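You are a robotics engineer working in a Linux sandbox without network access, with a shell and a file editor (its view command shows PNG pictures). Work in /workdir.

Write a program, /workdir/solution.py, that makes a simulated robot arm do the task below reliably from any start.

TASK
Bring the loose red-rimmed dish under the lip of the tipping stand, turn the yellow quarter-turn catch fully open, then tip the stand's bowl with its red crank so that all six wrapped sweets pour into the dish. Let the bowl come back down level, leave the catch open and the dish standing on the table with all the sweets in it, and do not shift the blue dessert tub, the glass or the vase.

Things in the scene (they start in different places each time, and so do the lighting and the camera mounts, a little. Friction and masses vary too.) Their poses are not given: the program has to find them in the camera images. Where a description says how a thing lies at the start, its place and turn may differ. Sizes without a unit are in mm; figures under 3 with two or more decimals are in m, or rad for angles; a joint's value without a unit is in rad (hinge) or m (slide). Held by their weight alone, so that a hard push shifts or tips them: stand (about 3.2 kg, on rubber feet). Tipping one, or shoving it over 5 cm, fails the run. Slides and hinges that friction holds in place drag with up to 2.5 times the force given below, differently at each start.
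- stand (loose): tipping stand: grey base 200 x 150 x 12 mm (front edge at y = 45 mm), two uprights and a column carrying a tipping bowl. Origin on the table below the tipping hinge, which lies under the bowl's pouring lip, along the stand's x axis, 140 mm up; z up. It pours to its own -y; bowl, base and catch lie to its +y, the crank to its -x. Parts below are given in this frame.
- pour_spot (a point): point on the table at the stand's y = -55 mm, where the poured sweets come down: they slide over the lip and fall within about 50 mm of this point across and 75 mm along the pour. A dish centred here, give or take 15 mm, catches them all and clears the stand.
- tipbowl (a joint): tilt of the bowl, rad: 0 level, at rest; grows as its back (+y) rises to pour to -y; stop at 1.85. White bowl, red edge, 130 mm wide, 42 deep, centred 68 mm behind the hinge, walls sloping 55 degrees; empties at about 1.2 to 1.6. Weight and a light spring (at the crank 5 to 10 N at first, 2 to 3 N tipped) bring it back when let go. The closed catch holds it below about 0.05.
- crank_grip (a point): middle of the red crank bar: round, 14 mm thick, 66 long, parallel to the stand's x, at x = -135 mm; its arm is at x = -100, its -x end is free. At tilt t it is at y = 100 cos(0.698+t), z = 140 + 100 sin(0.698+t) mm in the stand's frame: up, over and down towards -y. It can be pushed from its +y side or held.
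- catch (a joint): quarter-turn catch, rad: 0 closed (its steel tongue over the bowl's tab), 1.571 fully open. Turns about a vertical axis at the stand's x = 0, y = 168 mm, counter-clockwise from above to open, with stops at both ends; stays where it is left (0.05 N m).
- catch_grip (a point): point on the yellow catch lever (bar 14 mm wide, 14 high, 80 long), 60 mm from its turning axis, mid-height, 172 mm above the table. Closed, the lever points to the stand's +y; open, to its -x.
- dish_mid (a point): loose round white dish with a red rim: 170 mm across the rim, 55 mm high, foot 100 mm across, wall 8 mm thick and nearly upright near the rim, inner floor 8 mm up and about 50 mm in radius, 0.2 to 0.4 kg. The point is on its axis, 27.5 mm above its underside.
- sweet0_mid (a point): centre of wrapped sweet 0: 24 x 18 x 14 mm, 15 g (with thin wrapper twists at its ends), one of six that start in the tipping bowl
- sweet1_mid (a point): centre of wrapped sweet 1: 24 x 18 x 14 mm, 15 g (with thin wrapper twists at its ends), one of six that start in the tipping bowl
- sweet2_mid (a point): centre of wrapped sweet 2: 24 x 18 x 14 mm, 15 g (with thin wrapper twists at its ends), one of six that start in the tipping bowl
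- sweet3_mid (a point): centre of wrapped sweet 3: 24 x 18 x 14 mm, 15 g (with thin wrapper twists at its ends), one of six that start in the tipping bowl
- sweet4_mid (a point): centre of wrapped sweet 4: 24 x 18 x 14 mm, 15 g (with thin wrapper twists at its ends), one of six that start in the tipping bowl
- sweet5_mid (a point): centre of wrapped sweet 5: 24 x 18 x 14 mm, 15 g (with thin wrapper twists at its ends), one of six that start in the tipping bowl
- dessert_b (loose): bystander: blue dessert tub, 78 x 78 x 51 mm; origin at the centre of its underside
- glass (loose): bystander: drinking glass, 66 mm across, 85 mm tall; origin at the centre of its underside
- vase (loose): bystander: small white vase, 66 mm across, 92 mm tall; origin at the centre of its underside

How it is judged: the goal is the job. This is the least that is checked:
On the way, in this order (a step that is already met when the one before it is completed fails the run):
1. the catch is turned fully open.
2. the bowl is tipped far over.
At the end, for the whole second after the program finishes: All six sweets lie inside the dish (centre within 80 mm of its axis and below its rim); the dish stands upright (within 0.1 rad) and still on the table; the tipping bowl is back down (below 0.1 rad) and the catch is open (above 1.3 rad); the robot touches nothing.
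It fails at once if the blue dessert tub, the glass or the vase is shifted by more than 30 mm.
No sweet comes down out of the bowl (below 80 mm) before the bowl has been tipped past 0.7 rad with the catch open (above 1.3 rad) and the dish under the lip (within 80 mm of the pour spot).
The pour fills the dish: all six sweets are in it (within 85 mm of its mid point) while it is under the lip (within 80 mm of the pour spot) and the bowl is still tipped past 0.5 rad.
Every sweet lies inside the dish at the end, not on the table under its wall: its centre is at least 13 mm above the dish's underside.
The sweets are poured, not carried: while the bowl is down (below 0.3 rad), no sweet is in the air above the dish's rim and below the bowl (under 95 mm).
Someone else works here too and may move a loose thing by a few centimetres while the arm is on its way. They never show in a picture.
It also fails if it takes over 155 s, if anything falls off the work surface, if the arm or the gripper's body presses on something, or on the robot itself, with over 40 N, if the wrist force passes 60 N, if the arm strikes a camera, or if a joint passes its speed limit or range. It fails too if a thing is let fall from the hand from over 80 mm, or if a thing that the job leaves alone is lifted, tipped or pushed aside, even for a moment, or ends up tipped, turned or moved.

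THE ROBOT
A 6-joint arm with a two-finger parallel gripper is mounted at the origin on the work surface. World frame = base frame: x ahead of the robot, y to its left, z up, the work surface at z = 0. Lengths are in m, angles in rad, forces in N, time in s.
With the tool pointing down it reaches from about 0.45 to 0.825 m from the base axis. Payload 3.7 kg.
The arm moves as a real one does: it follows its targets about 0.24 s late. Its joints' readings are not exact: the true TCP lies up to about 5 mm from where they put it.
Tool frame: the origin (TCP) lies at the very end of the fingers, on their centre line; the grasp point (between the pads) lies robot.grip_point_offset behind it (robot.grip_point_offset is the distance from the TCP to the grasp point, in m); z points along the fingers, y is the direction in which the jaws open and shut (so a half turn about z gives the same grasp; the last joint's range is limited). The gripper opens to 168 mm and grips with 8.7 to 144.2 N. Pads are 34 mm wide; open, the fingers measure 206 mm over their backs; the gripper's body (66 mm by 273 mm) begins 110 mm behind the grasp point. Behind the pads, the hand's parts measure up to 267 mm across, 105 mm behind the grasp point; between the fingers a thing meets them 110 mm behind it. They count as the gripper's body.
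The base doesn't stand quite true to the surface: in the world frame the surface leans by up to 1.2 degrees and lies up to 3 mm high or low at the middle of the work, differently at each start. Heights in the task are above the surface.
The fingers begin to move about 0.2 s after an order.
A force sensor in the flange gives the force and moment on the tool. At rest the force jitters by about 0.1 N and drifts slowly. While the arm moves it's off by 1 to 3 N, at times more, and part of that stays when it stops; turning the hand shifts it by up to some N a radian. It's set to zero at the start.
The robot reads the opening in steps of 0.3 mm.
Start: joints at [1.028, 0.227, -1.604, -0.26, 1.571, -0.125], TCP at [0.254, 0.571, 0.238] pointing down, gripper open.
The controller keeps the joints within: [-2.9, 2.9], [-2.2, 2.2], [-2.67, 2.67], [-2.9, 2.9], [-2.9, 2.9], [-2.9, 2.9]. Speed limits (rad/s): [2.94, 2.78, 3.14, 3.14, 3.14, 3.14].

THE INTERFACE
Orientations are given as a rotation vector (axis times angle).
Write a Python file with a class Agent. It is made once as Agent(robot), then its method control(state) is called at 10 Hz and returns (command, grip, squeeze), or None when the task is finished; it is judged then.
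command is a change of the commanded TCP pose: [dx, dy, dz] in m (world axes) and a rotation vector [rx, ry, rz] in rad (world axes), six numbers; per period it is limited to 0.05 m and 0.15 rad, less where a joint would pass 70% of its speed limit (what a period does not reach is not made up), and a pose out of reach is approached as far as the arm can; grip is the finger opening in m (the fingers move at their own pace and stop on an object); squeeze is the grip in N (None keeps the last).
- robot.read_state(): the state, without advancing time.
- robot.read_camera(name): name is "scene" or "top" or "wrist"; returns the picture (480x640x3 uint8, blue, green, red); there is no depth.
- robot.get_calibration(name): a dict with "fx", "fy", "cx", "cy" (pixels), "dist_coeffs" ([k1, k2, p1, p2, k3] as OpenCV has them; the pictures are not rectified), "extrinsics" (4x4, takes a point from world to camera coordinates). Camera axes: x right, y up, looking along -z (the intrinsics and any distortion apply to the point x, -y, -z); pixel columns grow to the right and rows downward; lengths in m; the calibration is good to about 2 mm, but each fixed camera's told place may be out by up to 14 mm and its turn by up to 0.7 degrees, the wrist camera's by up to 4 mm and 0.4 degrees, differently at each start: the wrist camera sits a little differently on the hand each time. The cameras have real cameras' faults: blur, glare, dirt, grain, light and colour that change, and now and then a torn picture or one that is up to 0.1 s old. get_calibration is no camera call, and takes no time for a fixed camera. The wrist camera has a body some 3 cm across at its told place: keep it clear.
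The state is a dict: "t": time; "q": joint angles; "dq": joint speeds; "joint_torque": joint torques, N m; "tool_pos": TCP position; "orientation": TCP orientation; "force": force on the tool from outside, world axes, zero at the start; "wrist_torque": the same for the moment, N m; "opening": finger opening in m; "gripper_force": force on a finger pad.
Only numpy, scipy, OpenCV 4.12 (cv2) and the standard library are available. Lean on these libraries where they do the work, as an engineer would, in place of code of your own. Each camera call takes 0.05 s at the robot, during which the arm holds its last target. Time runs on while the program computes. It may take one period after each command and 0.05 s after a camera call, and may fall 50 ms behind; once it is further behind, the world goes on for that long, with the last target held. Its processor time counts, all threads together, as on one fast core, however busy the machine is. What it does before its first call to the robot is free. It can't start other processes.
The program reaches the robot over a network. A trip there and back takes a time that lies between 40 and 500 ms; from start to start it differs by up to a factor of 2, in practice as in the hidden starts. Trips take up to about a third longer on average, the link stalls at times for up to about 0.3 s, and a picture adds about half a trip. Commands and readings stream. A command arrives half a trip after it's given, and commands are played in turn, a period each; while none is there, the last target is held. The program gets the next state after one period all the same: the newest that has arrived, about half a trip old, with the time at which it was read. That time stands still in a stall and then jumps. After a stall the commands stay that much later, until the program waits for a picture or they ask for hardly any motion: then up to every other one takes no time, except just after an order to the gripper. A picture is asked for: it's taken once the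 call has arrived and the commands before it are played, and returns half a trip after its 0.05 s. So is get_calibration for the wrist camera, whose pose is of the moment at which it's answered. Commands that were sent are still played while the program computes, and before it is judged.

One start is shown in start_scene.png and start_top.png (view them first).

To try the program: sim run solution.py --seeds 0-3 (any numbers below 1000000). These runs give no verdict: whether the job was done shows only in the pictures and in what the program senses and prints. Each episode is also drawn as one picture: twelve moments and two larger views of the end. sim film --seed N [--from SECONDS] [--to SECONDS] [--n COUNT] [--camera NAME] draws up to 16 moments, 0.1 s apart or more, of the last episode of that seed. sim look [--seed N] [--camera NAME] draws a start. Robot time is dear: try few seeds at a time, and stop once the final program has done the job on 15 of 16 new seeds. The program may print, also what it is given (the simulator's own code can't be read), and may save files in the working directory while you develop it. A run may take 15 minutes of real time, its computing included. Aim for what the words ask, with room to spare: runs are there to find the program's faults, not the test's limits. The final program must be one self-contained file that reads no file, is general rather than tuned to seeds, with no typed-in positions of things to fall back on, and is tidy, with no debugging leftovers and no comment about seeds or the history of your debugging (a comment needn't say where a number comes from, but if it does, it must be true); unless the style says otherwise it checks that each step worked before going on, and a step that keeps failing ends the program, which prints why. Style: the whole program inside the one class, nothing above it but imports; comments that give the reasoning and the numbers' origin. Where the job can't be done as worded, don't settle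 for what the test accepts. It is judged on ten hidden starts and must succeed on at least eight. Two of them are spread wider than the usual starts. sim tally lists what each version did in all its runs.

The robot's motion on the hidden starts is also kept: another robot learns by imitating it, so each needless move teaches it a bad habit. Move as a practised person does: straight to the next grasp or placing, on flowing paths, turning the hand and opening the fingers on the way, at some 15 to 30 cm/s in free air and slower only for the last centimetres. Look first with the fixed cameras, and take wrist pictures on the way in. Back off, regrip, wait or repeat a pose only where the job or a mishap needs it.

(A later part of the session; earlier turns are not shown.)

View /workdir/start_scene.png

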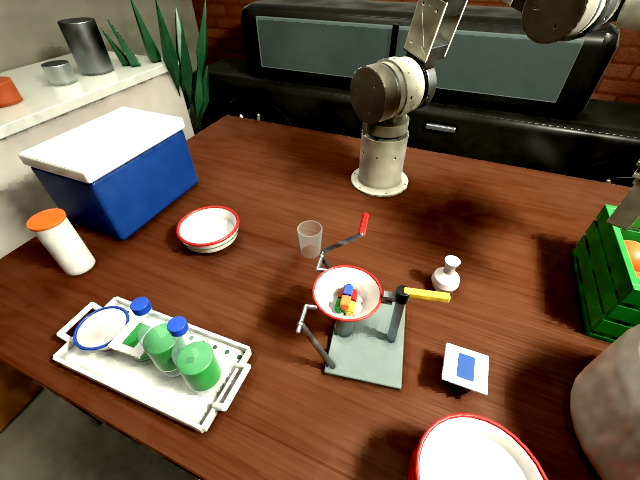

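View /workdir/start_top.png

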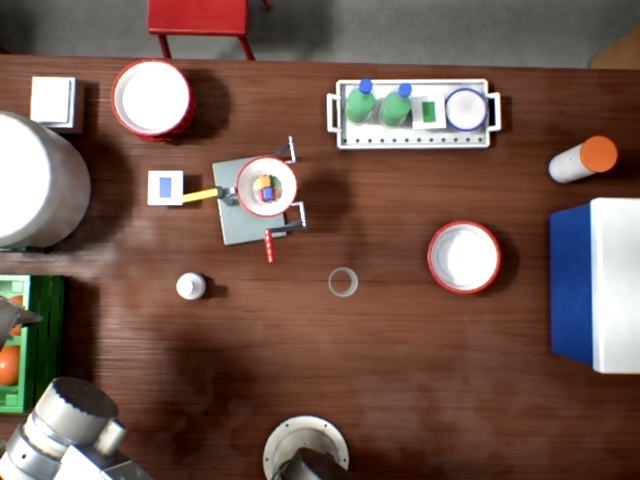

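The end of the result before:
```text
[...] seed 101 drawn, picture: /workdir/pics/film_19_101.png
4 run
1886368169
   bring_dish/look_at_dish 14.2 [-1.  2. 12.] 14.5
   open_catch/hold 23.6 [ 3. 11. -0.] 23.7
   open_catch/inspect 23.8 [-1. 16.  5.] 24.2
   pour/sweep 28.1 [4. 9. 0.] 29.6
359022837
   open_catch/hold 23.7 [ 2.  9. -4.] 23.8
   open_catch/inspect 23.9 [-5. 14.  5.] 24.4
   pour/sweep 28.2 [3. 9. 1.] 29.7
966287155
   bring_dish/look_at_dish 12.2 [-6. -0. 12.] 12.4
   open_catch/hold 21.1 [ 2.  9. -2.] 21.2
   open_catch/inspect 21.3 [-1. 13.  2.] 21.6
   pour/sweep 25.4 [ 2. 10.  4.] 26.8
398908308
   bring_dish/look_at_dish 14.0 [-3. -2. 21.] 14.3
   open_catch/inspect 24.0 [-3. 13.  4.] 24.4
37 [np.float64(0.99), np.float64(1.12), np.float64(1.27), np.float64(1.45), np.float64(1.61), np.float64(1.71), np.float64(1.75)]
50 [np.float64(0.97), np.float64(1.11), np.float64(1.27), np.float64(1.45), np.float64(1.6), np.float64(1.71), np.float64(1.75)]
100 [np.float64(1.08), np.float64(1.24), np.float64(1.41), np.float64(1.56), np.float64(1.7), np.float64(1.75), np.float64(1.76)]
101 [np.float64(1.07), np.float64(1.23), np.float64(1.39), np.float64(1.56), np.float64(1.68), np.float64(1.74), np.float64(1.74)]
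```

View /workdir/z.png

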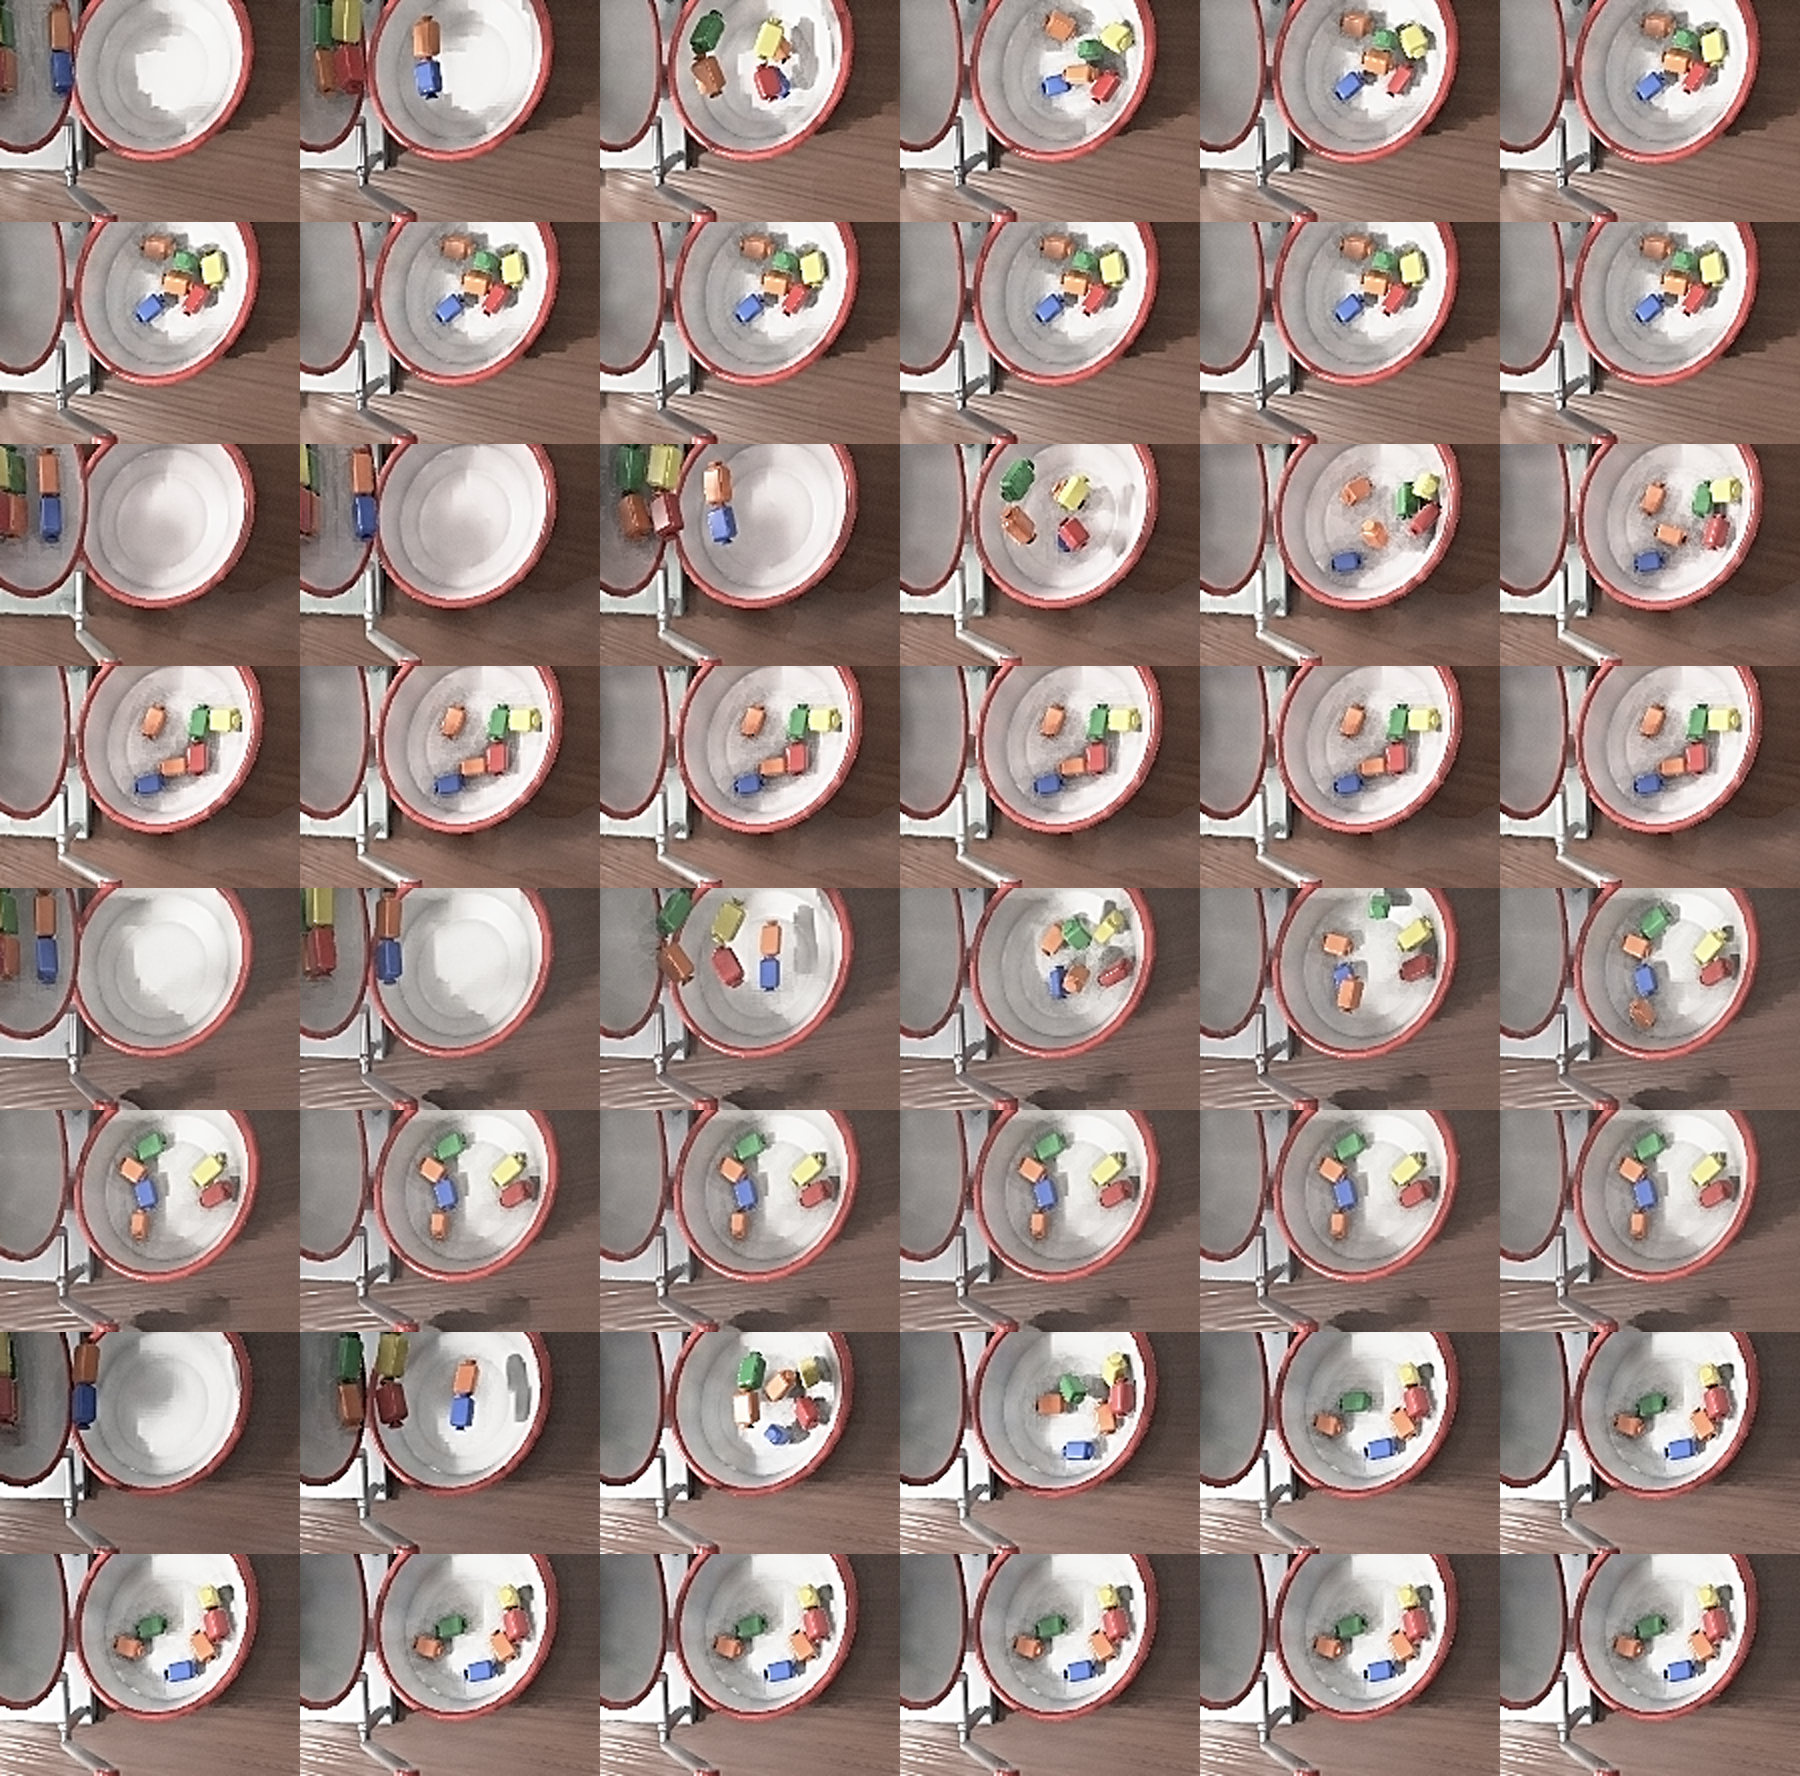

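```bash
cd /workdir; python3 - <<'E'
import pickle,glob,numpy as np
from scipy.spatial.transform import Rotation as Ro
for f in glob.glob('data/r_*'):
    log,p=pickle.load(open(f,'rb')); S=[x[1] for q in p for x in q['fits'] if x[0]=='stand' and q['lens']['fx']>390 and q['lens']['fx']<400]
    L=[s for s in log if s['phase'].startswith('open_catch')]
    def ang(s): h=Ro.from_rotvec(s['orientation']).apply([1,0,0]); return np.arctan2(h[1],h[0])-S[1][3]
    c=[s for s in L if s['gripper_force']>2.5]
    if c: print(f,'felt at',round(ang(c[0]),3),'max',round(max(s['hand'][3] for s in L if s['hand'][2]<.19 and s['hand'][4]==0)-S[1][3],3),'drag',max([s['gripper_force'] for s in L if ang(s)<-.1 and s['opening']>.02]).__round__(1), 'catch',S[-1][4].round(3))
for h,t in((184106127,7.2),(1319909486,6.8)):
    log,p=pickle.load(open(f'data/r_{h}.pkl','rb')); s=min(log,key=lambda s:abs(s['t']-t)); D=p[0]['fits'][1][1]; print(s['tool_pos'],D[:3],np.linalg.norm(s['tool_pos']-D[:3]-[0,0,.0275]), np.linalg.norm(p[2]['st']['tool_pos']-D[:3]-[0,0,.0275]))
E
cat solution.py
```

```text
data/r_1886368169.pkl felt at 0.077 max 0.14 drag 0.9 catch 1.565
data/r_3247654858.pkl felt at -0.236 max 0.1 drag 0.0 catch 1.529
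data/r_2633066325.pkl felt at 0.105 max 0.18 drag 0.5 catch 1.542
data/r_359022837.pkl felt at -0.439 max 0.14 drag 0.9 catch 1.552
data/r_398908308.pkl felt at 0.089 max 0.16 drag 0.9 catch 1.56
data/r_184106127.pkl felt at 0.126 max 0.19 drag 0.8 catch 1.546
data/r_2583051834.pkl felt at 0.085 max 0.16 drag 0.4 catch 1.566
data/r_3007575530.pkl felt at 0.064 max 0.13 drag 0.9 catch 1.547
data/r_966287155.pkl felt at 0.097 max 0.15 drag 0.6 catch 1.559
data/r_1319909486.pkl felt at -0.171 max 0.17 drag 0.7 catch 1.557
[ 0.41462563 -0.24978817  0.17911471] [ 5.01207887e-01 -2.75222765e-01  9.90690989e-07] 0.1764373129375627 0.13786356707750294
[ 0.44650472 -0.13062239  0.23397166] [ 0.4915433  -0.22628671 -0.00607555] 0.23739513733755732 0.12894227649280876
from types import SimpleNamespace

import cv2
import numpy as np
from scipy.interpolate import PchipInterpolator
from scipy.ndimage import grey_closing
from scipy.optimize import least_squares
from scipy.spatial.transform import Rotation


class Agent:
    """Sets the dish under the stand's lip, opens the catch and pours with the crank.

    The fixed cameras give the rough layout and a wrist picture on the way in to each grasp
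    gives the exact pose. Things are found by fitting their red and yellow parts to the picture.

    Lengths are in m and angles in rad. Poses are arrays:
      hand   [x, y, z, yaw, lean]   lean tips the fingers towards the +y of the yawed frame
      stand  [x, y, z, yaw, catch]  the stand's origin and turn, and the angle of its catch
      dish   [x, y, z, 0, 0]        the middle of its underside
    The steps are generators that yield one command per control period.
    """

    PERIOD = 0.1
    TRIES = 3

    # From the task's description.
    POUR_SPOT = (0.0, -0.044, 0.0)
    BOWL_Y = 0.068
    HINGE_Z, CRANK_RADIUS, CRANK_REST = 0.140, 0.100, 0.698
    CATCH_Y, CATCH_Z, CATCH_OPEN = 0.168, 0.172, 1.571
    BAR_WIDTH = 0.014

    # Radius, height and width of the red rims, and the flare of the dish's wall, measured in wrist pictures.
    DISH_RIM = (0.0815, 0.051, 0.009)
    BOWL_RIM = (0.0646, 0.146, 0.006)
    DISH_FLARE = 0.26

    FAST, NEAR, SLOW = 0.27, 0.17, 0.09  # m/s in free air, on the way in or out, and for the last centimetres
    TURN_RATE = 1.0                      # rad/s
    STRADDLE = 0.046                     # leaves over 15 mm to each side of a wall or bar, for errors of some 6 mm
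    FORK = 0.021                         # holds a bar loosely: a clamp would pass every error on to the light stand

    def __init__(self, robot):
        self.robot = robot
        self.steps = self.job()
        self.state = None
        self.hand = None                 # the commanded pose
        self.grip, self.squeeze = 0.168, 20.0
        self.way_out = []                # poses that take the fingers clear of what they last held
        self.wrist_lens = self.hand_to_camera = None
        self.fixed_look = None           # the fixed camera that was used, and where it put the stand and the dish
        self.stand = self.dish = None
        self.bowl_empty = False
        self.pours = self.sweets_seen = 0

    def control(self, state):
        self.state = state
        try:
            return next(self.steps, None)
        except RuntimeError as reason:
            print(f"Stopped at {self.state['t']:.1f} s: {reason}.")
            return None

    # ------------------------------------------------------------------ the job

    def job(self):
        """Does the first step whose result is missing. Each step ends by measuring its result."""
        heading = Rotation.from_rotvec(self.state["orientation"]).apply([1, 0, 0])
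        self.hand = np.r_[self.state["tool_pos"], np.arctan2(heading[1], heading[0]), 0.0]
        self.survey()
        yield from self.first_look()
        failures = []
        while not (self.bowl_empty and self.catch_is_open()):
            if self.dish_offset() > 0.015 and not self.bowl_empty:
                step, failure = self.bring_dish, "the dish does not get under the lip"
            elif not self.catch_is_open():
                step, failure = self.open_catch, "the catch does not open fully"
            else:
                step, failure = self.pour, "sweets stay in the bowl"
            if failures.count(failure) == self.TRIES:
                raise RuntimeError(failure)
            failures.append(failure)
            yield from step()
        # A spilt sweet cannot be poured again, so a short count can only be reported.
        if self.sweets_seen < 6:
            raise RuntimeError(f"the bowl is empty, but only {self.sweets_seen} sweets show in the dish; "
                               "the rest are hidden under them or spilt")
        print("Done: six sweets are in the dish, the bowl is level and the catch is open.")

    def dish_offset(self):
        return np.linalg.norm((self.dish[:3] - self.place(self.stand, self.POUR_SPOT))[:2])

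    def catch_is_open(self):
        """The lever is seen from the side, so its measured angle is allowed to fall 0.09 rad short of the stop."""
        return self.stand[4] > self.CATCH_OPEN - 0.09

    def survey(self):
        """Finds the stand and the dish anywhere in reach, with the first fixed camera that is not blinded."""
        self.wrist_lens = self.robot.get_calibration("wrist")
        self.hand_to_camera = np.asarray(self.wrist_lens["extrinsics"]) @ self.tool_frame(self.robot.read_state())
        middle_of_reach = np.array([0.55, 0.0, 0.0, 0.0, 0.0])
        for name in ("top", "scene") * 2 * self.TRIES:
            view = self.fixed_view(name)
            stand, (rim, crank, _) = self.find_stand(view, middle_of_reach, reach=0.5, turn=np.pi)
            dish, dish_rim = self.find_dish(view, middle_of_reach, reach=0.5, stand=stand)
            if min(rim, crank, dish_rim) > 0.55:
                self.fixed_look = SimpleNamespace(camera=name, stand=stand, dish=dish)
                self.stand, self.dish = stand.copy(), dish.copy()
                self.stand[2] = self.dish[2] = 0.0  # the table's height is known better than these cameras tell it
                return
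        raise RuntimeError("the fixed cameras do not show the stand and the dish")

    def first_look(self):
        """Measures the stand on the way to the dish. The fixed camera's error found here holds for the dish too."""
        yield from self.look_at_stand(self.over_crank)
        self.dish[:2] += np.clip(self.stand[:2] - self.fixed_look.stand[:2], -0.02, 0.02)

    def bring_dish(self):
        """The dish is wider than the jaws, so it is pinched by its wall, on the side away from the stand."""
        # At the stand the hand points its long body down the aisle in front of it, a little to the robot's side.
        set_yaw = np.clip(-0.2, self.stand[3] - 0.6, self.stand[3] + 0.6)
        pick_yaw = self.pick_yaw(set_yaw)
        self.grip = self.STRADDLE
        yield from self.travel(self.backed(self.rim_grasp(self.dish, pick_yaw), 0.085))
        yield from self.look_at_dish()

        grasp = self.rim_grasp(self.dish, pick_yaw)
        yield from self.move([self.backed(grasp, 0.04), grasp], [self.NEAR, self.SLOW])
        # 0.4 kg at 80 mm from the pinch is 0.3 N m; over 20 mm of wall that takes 16 N, so 50 N is ample.
        self.grip, self.squeeze = 0.0, 50.0
        yield from self.hold(1)
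        self.follow_stand()
        if (yield from self.pinched()):
            yield from self.carry_dish(pick_yaw, set_yaw)
        self.grip = self.STRADDLE
        self.way_out = [self.backed(self.hand, 0.06)]
        yield from self.hold(3)
        yield from self.look_at_dish()
        yield from self.released()
        if self.catch_is_open() and self.dish_offset() <= 0.015:
            yield from self.inspect()

    def pick_yaw(self, set_yaw):
        """The hand's body juts 240 mm beyond the dish's middle. The further out the dish stands, the more the
        body is swung round to the robot's own clear side (up to 65 degrees), while the wrist stays in reach."""
        swing = np.clip((self.dish_offset() - 0.06) / 0.09, 0, 1)
        for yaw in np.linspace(set_yaw + swing * (np.radians(-65) - set_yaw), set_yaw, 12):
            wrist = self.backed(self.rim_grasp(self.dish, yaw), 0.313)
            if np.hypot(wrist[0], wrist[1]) > 0.45:
                return yaw
        return set_yaw

    def carry_dish(self, pick_yaw, set_yaw):
        """Carries the dish in an arch over the height of the glass and the vase (92 mm), and in under the lip."""
        start, spot = self.dish[:3], self.place(self.stand, self.POUR_SPOT)
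        start_y, spot_y = self.locate(self.stand, start)[1], self.POUR_SPOT[1]

        def carried(share, height):
            return self.rim_grasp(start + share * (spot - start) + [0, 0, height],
                                  pick_yaw + share * (set_yaw - pick_yaw))

        path = [carried(0, 0.02)]
        if start_y < -0.20:
            # The dish comes down before y = -135 mm, where its edge is still 50 mm short of the lip.
            path += [carried((y - start_y) / (spot_y - start_y), height)
                     for y, height in ((start_y + 0.04, 0.105), (-0.135, 0.105), (-0.07, 0.025))]
        else:
            path += [carried(0.9, 0.025)]
        path += [carried(1, 0.009), carried(1, 0.001)]
        yield from self.move(path, [0.12] + [0.2] * (len(path) - 3) + [self.SLOW, 0.025])
        self.dish = np.r_[spot, 0, 0]

    def open_catch(self):
        """Turns the lever in a loose fork until the pad feels the stop."""
        before = self.stand
        yield from self.look_at_stand(lambda: self.raised(self.lever_grasp(self.stand[4]), 0.115))
        # The camera's mounting error turns with the hand, so the two looks differ by some mm and their mean
        # is better than either. A larger difference means that the stand was moved.
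        if np.linalg.norm(self.stand[:2] - before[:2]) < 0.011:
            self.stand[:3] = (self.stand[:3] + before[:3]) / 2
        elif self.dish_offset() > 0.020 and not self.bowl_empty:
            return
        grasp = self.lever_grasp(self.stand[4])
        yield from self.move([self.raised(grasp, 0.035), grasp], [self.NEAR, self.SLOW])
        self.grip, self.squeeze = self.FORK, 8.7  # the weakest grip, so that the fingers yield at the stop
        yield from self.hold(1)
        yield from self.sweep(self.lever_grasp, [self.stand[4], self.CATCH_OPEN], [1.7])
        # The rest goes at 6 mm/s, because the feeling comes up to 0.8 s late. The catch's drag reads about 1 N.
        for angle in self.CATCH_OPEN + 0.01 * np.arange(1, 23):
            if self.state["gripper_force"] > 2.5 and np.linalg.norm(self.state["tool_pos"] - self.hand[:3]) < 0.012:
                break
            yield self.command(self.lever_grasp(angle))
        self.grip = self.STRADDLE
        self.way_out = [self.raised(self.hand, 0.075)]
        yield from self.hold(2)
        yield from self.inspect()

    def pour(self):
        """Turns the crank over slowly, so that the sweets slide out and do not fly, and leads it back down."""
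        far = min(1.77 + 0.05 * self.pours, 1.82)  # past the 1.6 at which the bowl empties, short of the stop
        self.pours += 1
        grasp = self.crank_grasp(0.0)
        yield from self.move([self.backed(grasp, 0.04), grasp], [self.NEAR, self.SLOW])
        self.grip, self.squeeze = self.FORK, 20.0
        yield from self.hold(1)
        yield from self.sweep(self.crank_grasp, [0.0, 0.9, 1.15, 1.62, far], [1.5, 0.2, 0.27, 0.15])
        yield from self.hold(4)
        yield from self.settle()
        self.sweets_seen = self.count_sweets(self.wrist_view(), self.dish, self.ring(0.0, *self.DISH_RIM))
        yield from self.sweep(self.crank_grasp, [far, 0.0], [2.3])
        self.grip = self.STRADDLE
        self.way_out = [self.backed(self.hand, 0.045)]
        yield from self.hold(2)
        yield from self.inspect()

    def inspect(self):
        """One picture from above the crank shows the catch, the bowl and the dish. The stand's model has the
        crank at rest, so a good fit also shows that the bowl is down."""
        view = yield from self.look_at_stand(self.over_crank)
        for _ in range(self.TRIES):
            dish, seen = self.find_dish(view, self.dish, reach=0.08, height_spread=0.008, stand=self.stand)
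            if seen > 0.3:
                self.dish = dish
                if self.pours:
                    self.bowl_empty = self.count_sweets(view, self.stand, self.ring(self.BOWL_Y, *self.BOWL_RIM)) == 0
                return
            view = self.wrist_view()
        raise RuntimeError("the dish is not to be seen under the lip")

    # ------------------------------------------------------------------ hand poses

    def rim_grasp(self, dish, yaw):
        """Fingertips 20 mm down the wall and leaning with it, which also keeps the hand's body off the bowl."""
        radius, height, _ = self.DISH_RIM
        rim = self.place([*dish[:3], yaw], [0, -radius + 0.001, height])
        return self.backed(np.r_[rim, yaw, self.DISH_FLARE], -0.020)

    def lever_grasp(self, angle):
        """Astride the lever at its grip point; at the end of the turn the hand stands ready for the crank."""
        point = self.place([0, self.CATCH_Y, self.CATCH_Z, angle], [0, 0.060, -0.014])
        return np.r_[self.place(self.stand, point), self.stand[3] + angle - np.pi / 2, 0.0]

    def crank_grasp(self, tilt):
        """Astride the crank bar. The hand leans with the crank so that the pad pushes within 25 degrees of the
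        bar's path and friction cannot jam it."""
        lean = 0.55 * (self.CRANK_REST + tilt - np.pi / 2)
        bar = np.r_[self.place(self.stand, self.crank_point(tilt, -0.138)), self.stand[3], lean]
        # The bar rolls up the pad by its radius times the turn between them.
        return self.backed(bar, -0.024 + 0.45 * 0.007 * tilt)

    def over_crank(self):
        return np.r_[self.place(self.stand, [-0.138, 0.060, 0.285]), self.stand[3], 0.0]

    def crank_point(self, tilt, x):
        angle = self.CRANK_REST + tilt
        return np.array([x, self.CRANK_RADIUS * np.cos(angle), self.HINGE_Z + self.CRANK_RADIUS * np.sin(angle)])

    @staticmethod
    def orientation(hand):
        return Rotation.from_euler("ZX", [hand[3], np.pi + hand[4]])

    def backed(self, hand, distance):
        """The hand pose drawn back along the fingers."""
        return hand - np.r_[self.orientation(hand).apply([0, 0, distance]), 0, 0]

    @staticmethod
    def raised(hand, height):
        return hand + [0, 0, height, 0, 0]

    @staticmethod
    def place(pose, points):
        """Points from the frame of a thing at [x, y, z, yaw] to the world."""
        c, s = np.cos(pose[3]), np.sin(pose[3])
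        return np.asarray(points) @ np.array([[c, s, 0], [-s, c, 0], [0, 0, 1]]) + pose[:3]
< truncated lines 288-321 >
...], key=lambda hand: hand[2])
        if low[2] < 0.19 < high[2]:
            via = low + 0.35 * (high - low)
            via[2] = 0.225
            path.append(via)
        path.append(goal)
        yield from self.move(path, speeds + [self.FAST] * (len(path) - len(speeds)))

    def sweep(self, hand_at, angles, durations):
        """Follows an arc through the angles. The end angles are repeated so that it starts and ends at rest."""
        times = np.cumsum([0.0, *durations])
        angle_at = PchipInterpolator([-1, *times, times[-1] + 1], [angles[0], *angles, angles[-1]])
        for angle in angle_at(np.linspace(0, times[-1], round(times[-1] / self.PERIOD) + 1)[1:]):
            yield self.command(hand_at(angle))

    def settle(self):
        """Lets the lagging arm arrive before a picture, whose exact moment is unknown. Six periods cover the
        arm's 0.24 s even if the link drops every other idle command."""
        for _ in range(6):
            if np.linalg.norm(self.state["tool_pos"] - self.hand[:3]) < 0.002:
                return
            yield from self.hold(1)

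    def pinched(self):
        """Waits for the fingers to stop; true if they hold something about as thick as the dish's wall."""
        for _ in range(30):
            if self.state["gripper_force"] > 0.6 * self.squeeze or self.state["opening"] < 0.003:
                break
            yield from self.hold(1)
        return 0.004 < self.state["opening"] < 0.015

    def released(self):
        for _ in range(30):
            if self.state["opening"] > 0.026:
                return
            yield from self.hold(1)
        raise RuntimeError("the fingers do not open")

    # ------------------------------------------------------------------ looking

    def look_at_stand(self, hover):
        """Measures the stand from the pose that hover() gives, and returns the view."""
        yield from self.travel(hover())
        for _ in range(2 * self.TRIES):
            yield from self.settle()
            view = self.wrist_view()
            stand, seen = self.find_stand(view, self.stand, reach=0.08, turn=0.35, height_spread=0.008)
            if min(seen) > 0.4:
                self.stand = stand
                return view
            # A stand that was moved may lie partly out of sight: follow its bowl and look again.
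            shift = self.place(stand, [0, self.BOWL_Y, 0]) - self.place(self.stand, [0, self.BOWL_Y, 0])
            if seen[0] > 0.35 and np.hypot(shift[0], shift[1]) > 0.008:
                self.stand[:2] += shift[:2]
                yield from self.travel(hover())
        raise RuntimeError("the wrist camera does not show the stand with its bowl down")

    def look_at_dish(self):
        yield from self.settle()
        for _ in range(2 * self.TRIES):
            dish, seen = self.find_dish(self.wrist_view(), self.dish, reach=0.08, height_spread=0.008)
            if seen > 0.4:
                self.dish = dish
                return
        raise RuntimeError("the wrist camera does not show the dish")

    def follow_stand(self):
        """While the fingers close on the dish, the fixed camera checks whether someone has moved the stand."""
        look, self.fixed_look = self.fixed_look, None
        if look is None:
            return
        now, (rim, crank, _) = self.find_stand(self.fixed_view(look.camera), look.stand, reach=0.08, turn=0.35)
        shift = np.r_[now[:2] - look.stand[:2], 0, now[3] - look.stand[3], 0]
        if rim > 0.6 and crank > 0.4 and np.linalg.norm(shift[:2]) > 0.008:
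            # The wrist camera's look may already have come after the move. The dish tells the fixed camera's
            # error, and so which of the two places is right.
            expected = now[:2] + self.dish[:2] - look.dish[:2]
            self.stand = min(self.stand, self.stand + shift, key=lambda stand: np.linalg.norm(stand[:2] - expected))

    @staticmethod
    def tool_frame(state):
        frame = np.eye(4)
        frame[:3, :3] = Rotation.from_rotvec(state["orientation"]).as_matrix()
        frame[:3, 3] = state["tool_pos"]
        return frame

    def fixed_view(self, name):
        calibration = self.robot.get_calibration(name)
        return self.make_view(self.robot.read_camera(name), calibration, calibration["extrinsics"])

    def wrist_view(self):
        image = self.robot.read_camera("wrist")
        self.state = self.robot.read_state()
        return self.make_view(image, self.wrist_lens, self.hand_to_camera @ np.linalg.inv(self.tool_frame(self.state)))

    # ------------------------------------------------------------------ vision

    @staticmethod
    def make_view(image, lens, world_to_camera):
        """A picture as colour contrasts, with its camera in OpenCV's axes."""
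        smooth = cv2.GaussianBlur(image, (0, 0), 0.8).astype(np.float32)
        b, g, r = cv2.split(smooth)
        pose = np.diag([1.0, -1.0, -1.0]) @ np.asarray(world_to_camera)[:3]
        return SimpleNamespace(
            image=smooth, lens=lens, rotation=pose[:, :3], shift=pose[:, 3], eye=-pose[:, :3].T @ pose[:, 3],
            red=r - g - 0.5 * np.abs(g - b), yellow=np.minimum(r, g) - b - 0.5 * np.abs(r - g))

    @staticmethod
    def sample(view, channel, points):
        """The channel's values at a 2-D array of world points (cv2.projectPoints is too slow for whole grids)."""
        c = points @ view.rotation.T + view.shift
        depth = np.maximum(c[..., 2], 1e-3)
        x, y = np.clip(c[..., 0] / depth, -1.1, 1.1), np.clip(c[..., 1] / depth, -0.8, 0.8)
        k1, k2, p1, p2, k3 = view.lens["dist_coeffs"]
        s = x * x + y * y
        radial = 1 + s * (k1 + s * (k2 + s * k3))
        u = view.lens["fx"] * (x * radial + 2 * p1 * x * y + p2 * (s + 2 * x * x)) + view.lens["cx"]
        v = view.lens["fy"] * (y * radial + 2 * p2 * x * y + p1 * (s + 2 * y * y)) + view.lens["cy"]
        return cv2.remap(getattr(view, channel), u.astype(np.float32), v.astype(np.float32), cv2.INTER_LINEAR,
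                         borderMode=cv2.BORDER_REPLICATE)

    @staticmethod
    def ring(y, radius, height, width):
        """A part is a coloured stripe: points on its middle line, and the level directions across it."""
        angles = np.linspace(0, 2 * np.pi, 48, endpoint=False)
        across = np.c_[np.cos(angles), np.sin(angles), 0 * angles]
        centre = np.array([0, y, height])
        return SimpleNamespace(points=centre + radius * across, across=across, width=width, colour="red",
                               edge_level=0.5, on_catch=False, centre=centre, radius=radius)

    def bar(self, start, end, across, colour, on_catch):
        """A bar's edges are taken at a quarter of its contrast, as the side beyond a highlight is pale."""
        return SimpleNamespace(points=np.linspace(start, end, 12), across=np.tile(across, (12, 1)),
                               width=self.BAR_WIDTH, colour=colour, edge_level=0.25, on_catch=on_catch)

    def place_part(self, pose, part, points):
        if part.on_catch:
            points = self.place([0, self.CATCH_Y, self.CATCH_Z, pose[4]], points)
        return self.place(pose, points)

    def find_stand(self, view, guess, reach, turn, height_spread=0.002):
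        """The stand's pose, and the shares of the bowl's rim, the crank bar and the lever that were seen."""
        rim = self.ring(self.BOWL_Y, *self.BOWL_RIM)
        crank = self.bar(self.crank_point(0, -0.162), self.crank_point(0, -0.110), [0, 1, 0], "red", False)
        lever = self.bar([0, 0.022, 0], [0, 0.074, 0], [1, 0, 0], "yellow", True)
        fits = []
        for centre in self.ring_centres(view, rim, self.place(guess, rim.centre), reach):
            # Round each likely bowl, try the turns: first for the crank, then the best few of them for the lever.
            poses = [np.r_[centre - self.place([0, 0, 0, yaw], rim.centre), yaw, 0.0]
                     for yaw in guess[3] + np.arange(-turn, turn, 0.03)]
            scores = self.stripe_scores(view, crank, poses)
            trials = [(k, np.r_[poses[k][:4], angle])
                      for k in np.argsort(scores)[-4:] for angle in np.arange(-0.1, 1.7, 0.05)]
            picks, poses = zip(*trials)
            best = np.argmax(scores[list(picks)] + self.stripe_scores(view, lever, poses))
            fits.append(self.refine(view, [rim, crank, lever], poses[best], height_spread))
        return max(fits, key=lambda fit: np.dot(fit[1], [2, 1, 1]))

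    def find_dish(self, view, guess, reach, height_spread=0.002, stand=None):
        """The dish's pose and the share of its rim that was seen."""
        rim = self.ring(0.0, *self.DISH_RIM)
        fits = [(guess, 0.0)]
        for centre in self.ring_centres(view, rim, guess[:3] + rim.centre, reach):
            if stand is not None:
                bowl = self.place(stand, [0, self.BOWL_Y, self.BOWL_RIM[1]])
                if np.linalg.norm(self.at_height(view, centre, bowl[2]) - bowl) < 0.04:
                    continue
            if np.hypot(*centre[:2]) < 0.85:
                pose, (seen,) = self.refine(view, [rim], np.r_[centre - rim.centre, 0, 0], height_spread)
                fits.append((pose, seen))
        return max(fits, key=lambda fit: fit[1])

    def count_sweets(self, view, pose, rim):
        """Counts the coloured patches inside the rim of the white bowl or dish."""
        offsets = np.arange(-rim.radius, rim.radius, 0.001)
        grid = np.stack(np.meshgrid(offsets, offsets, [0.0]), -1)[:, :, 0]
        plan = cv2.GaussianBlur(self.sample(view, "image", self.place(pose, grid + rim.centre)), (0, 0), 1.0)
        chroma = plan - plan.mean(axis=2, keepdims=True)
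        from_rim = rim.radius - np.linalg.norm(grid, axis=2)
        inside = from_rim > 0.014
        chroma -= np.median(chroma[inside], axis=0)
        strength = np.linalg.norm(chroma, axis=2)
        # Glare pales the sweets and the rim alike, so the rim sets the threshold.
        coloured = inside & (strength > 0.33 * np.percentile(strength[np.abs(from_rim) < 0.006], 80))
        # Touching sweets are parted where the hue changes.
        hue = chroma / (strength[..., None] + 1e-3)
        coloured &= np.linalg.norm(np.gradient(hue, axis=(0, 1)), axis=(0, 3)) < 0.06
        patches = cv2.morphologyEx(coloured.astype(np.uint8), cv2.MORPH_OPEN, np.ones((4, 4), np.uint8))
        self.dbg=(plan,patches)
        areas = cv2.connectedComponentsWithStats(patches, connectivity=4)[2][1:, cv2.CC_STAT_AREA]
        self.areas=areas
        return int(np.sum(areas > 60) + np.sum(areas > 650))

    @staticmethod
    def at_height(view, points, height):
        """Where the lines of sight through the points pass the given height."""
        rays = points - view.eye
        return view.eye + rays * ((height - view.eye[2]) / rays[..., 2])[..., None]

    def ring_centres(self, view, ring, middle, reach):
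        """The best places for a thin red ring, by a matched filter on a plan view at the ring's height."""
        cell = 0.0025
        half = int((ring.radius + 0.015) / cell)
        offsets = cell * np.arange(-int(reach / cell) - half, int(reach / cell) + half + 1)
        grid = middle + np.stack(np.meshgrid(offsets, offsets, [0.0], indexing="ij"), -1)[:, :, 0]
        plan = self.sample(view, "red", grid)
        thin = np.tanh(cv2.morphologyEx(plan, cv2.MORPH_TOPHAT, np.ones((9, 9), np.uint8)) / 40)
        off = np.abs(np.hypot(*np.mgrid[-half:half + 1, -half:half + 1]) * cell - ring.radius)
        on, beside = off < 0.003, np.abs(off - 0.011) < 0.003
        score = cv2.matchTemplate(thin, (on / on.sum() - beside / beside.sum()).astype(np.float32), cv2.TM_CCORR)
        for _ in range(4 if reach > 0.1 else 2):
            j, i = cv2.minMaxLoc(score)[3]
            yield grid[i + half, j + half]
            cv2.circle(score, (j, i), 12, -1.0, -1)

    def stripe_scores(self, view, part, poses):
        """For each pose, 0 to 1: how well the part's colour stands out from both its sides."""
        flank = 0.5 * part.width + 0.007
        lines = np.concatenate([part.points + offset * part.across
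                                for offset in (-flank, flank, -0.3 * part.width, 0.0, 0.3 * part.width)])
        values = self.sample(view, part.colour, np.array([self.place_part(p, part, lines) for p in poses]))
        values = values.reshape(len(poses), 5, -1)
        return np.tanh(np.maximum(values[:, 2:].mean(axis=1) - values[:, :2].max(axis=1), 0) / 40).mean(axis=1)

    def trace(self, view, part, pose):
        """Scans across the part: which of its points show a stripe, and world points on the stripe's middle."""
        step = 0.0005
        offsets = step * np.arange(-36, 37)
        scans = part.points[:, None] + offsets[:, None] * part.across[:, None]
        kept, middles = [], []
        profiles = self.sample(view, part.colour, self.place_part(pose, part, scans))
        # Closing fills the white highlight that can run down the middle of a glossy part.
        for i, profile in enumerate(grey_closing(profiles, size=(1, int(0.8 * part.width / step) | 1))):
            top = np.argmax(np.where(np.abs(offsets) < 0.0065, profile, -np.inf))
            sides = profile[top::-1], profile[top:]
            if profile[top] - max(side.min() for side in sides) < 10:
                continue
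            extents = []
            for side in sides:
                level = side.min() + part.edge_level * (side[0] - side.min())
                k = np.argmax(side < level)
                extents.append(step * (k - (level - side[k]) / (side[k - 1] - side[k])))
            if 0.45 * part.width < sum(extents) < part.width + 0.011:
                kept.append(i)
                middles.append(part.points[i] + (offsets[top] + (extents[1] - extents[0]) / 2) * part.across[i])
        return np.array(kept, int), self.place_part(pose, part, np.reshape(middles, (-1, 3)))

    def refine(self, view, parts, start, height_spread):
        """Robust fit of the pose to the traced stripes; also the share of each part that fits within 2.5 mm."""
        def misses(pose):
            for part, (kept, middles) in zip(parts, traces):
                points = self.place_part(pose, part, part.points[kept])
                across = self.place_part(pose, part, part.points[kept] + part.across[kept]) - points
                yield np.sum((self.at_height(view, middles, points[:, 2]) - points) * across, axis=1)

        def cost(pose):
            return np.r_[np.concatenate([*misses(pose)]) / 0.001, (pose - start) / [0.05, 0.05, height_spread, 0.2, 0.2]]

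        fit = start
        for _ in range(2):
            traces = [self.trace(view, part, fit) for part in parts]
            fit = least_squares(cost, fit, loss="soft_l1", x_scale=[1, 1, 1, 10, 10], ftol=1e-4, max_nfev=15).x
        return fit, [np.sum(np.abs(miss) < 0.0025) / len(part.points) for miss, part in zip(misses(fit), parts)]
```

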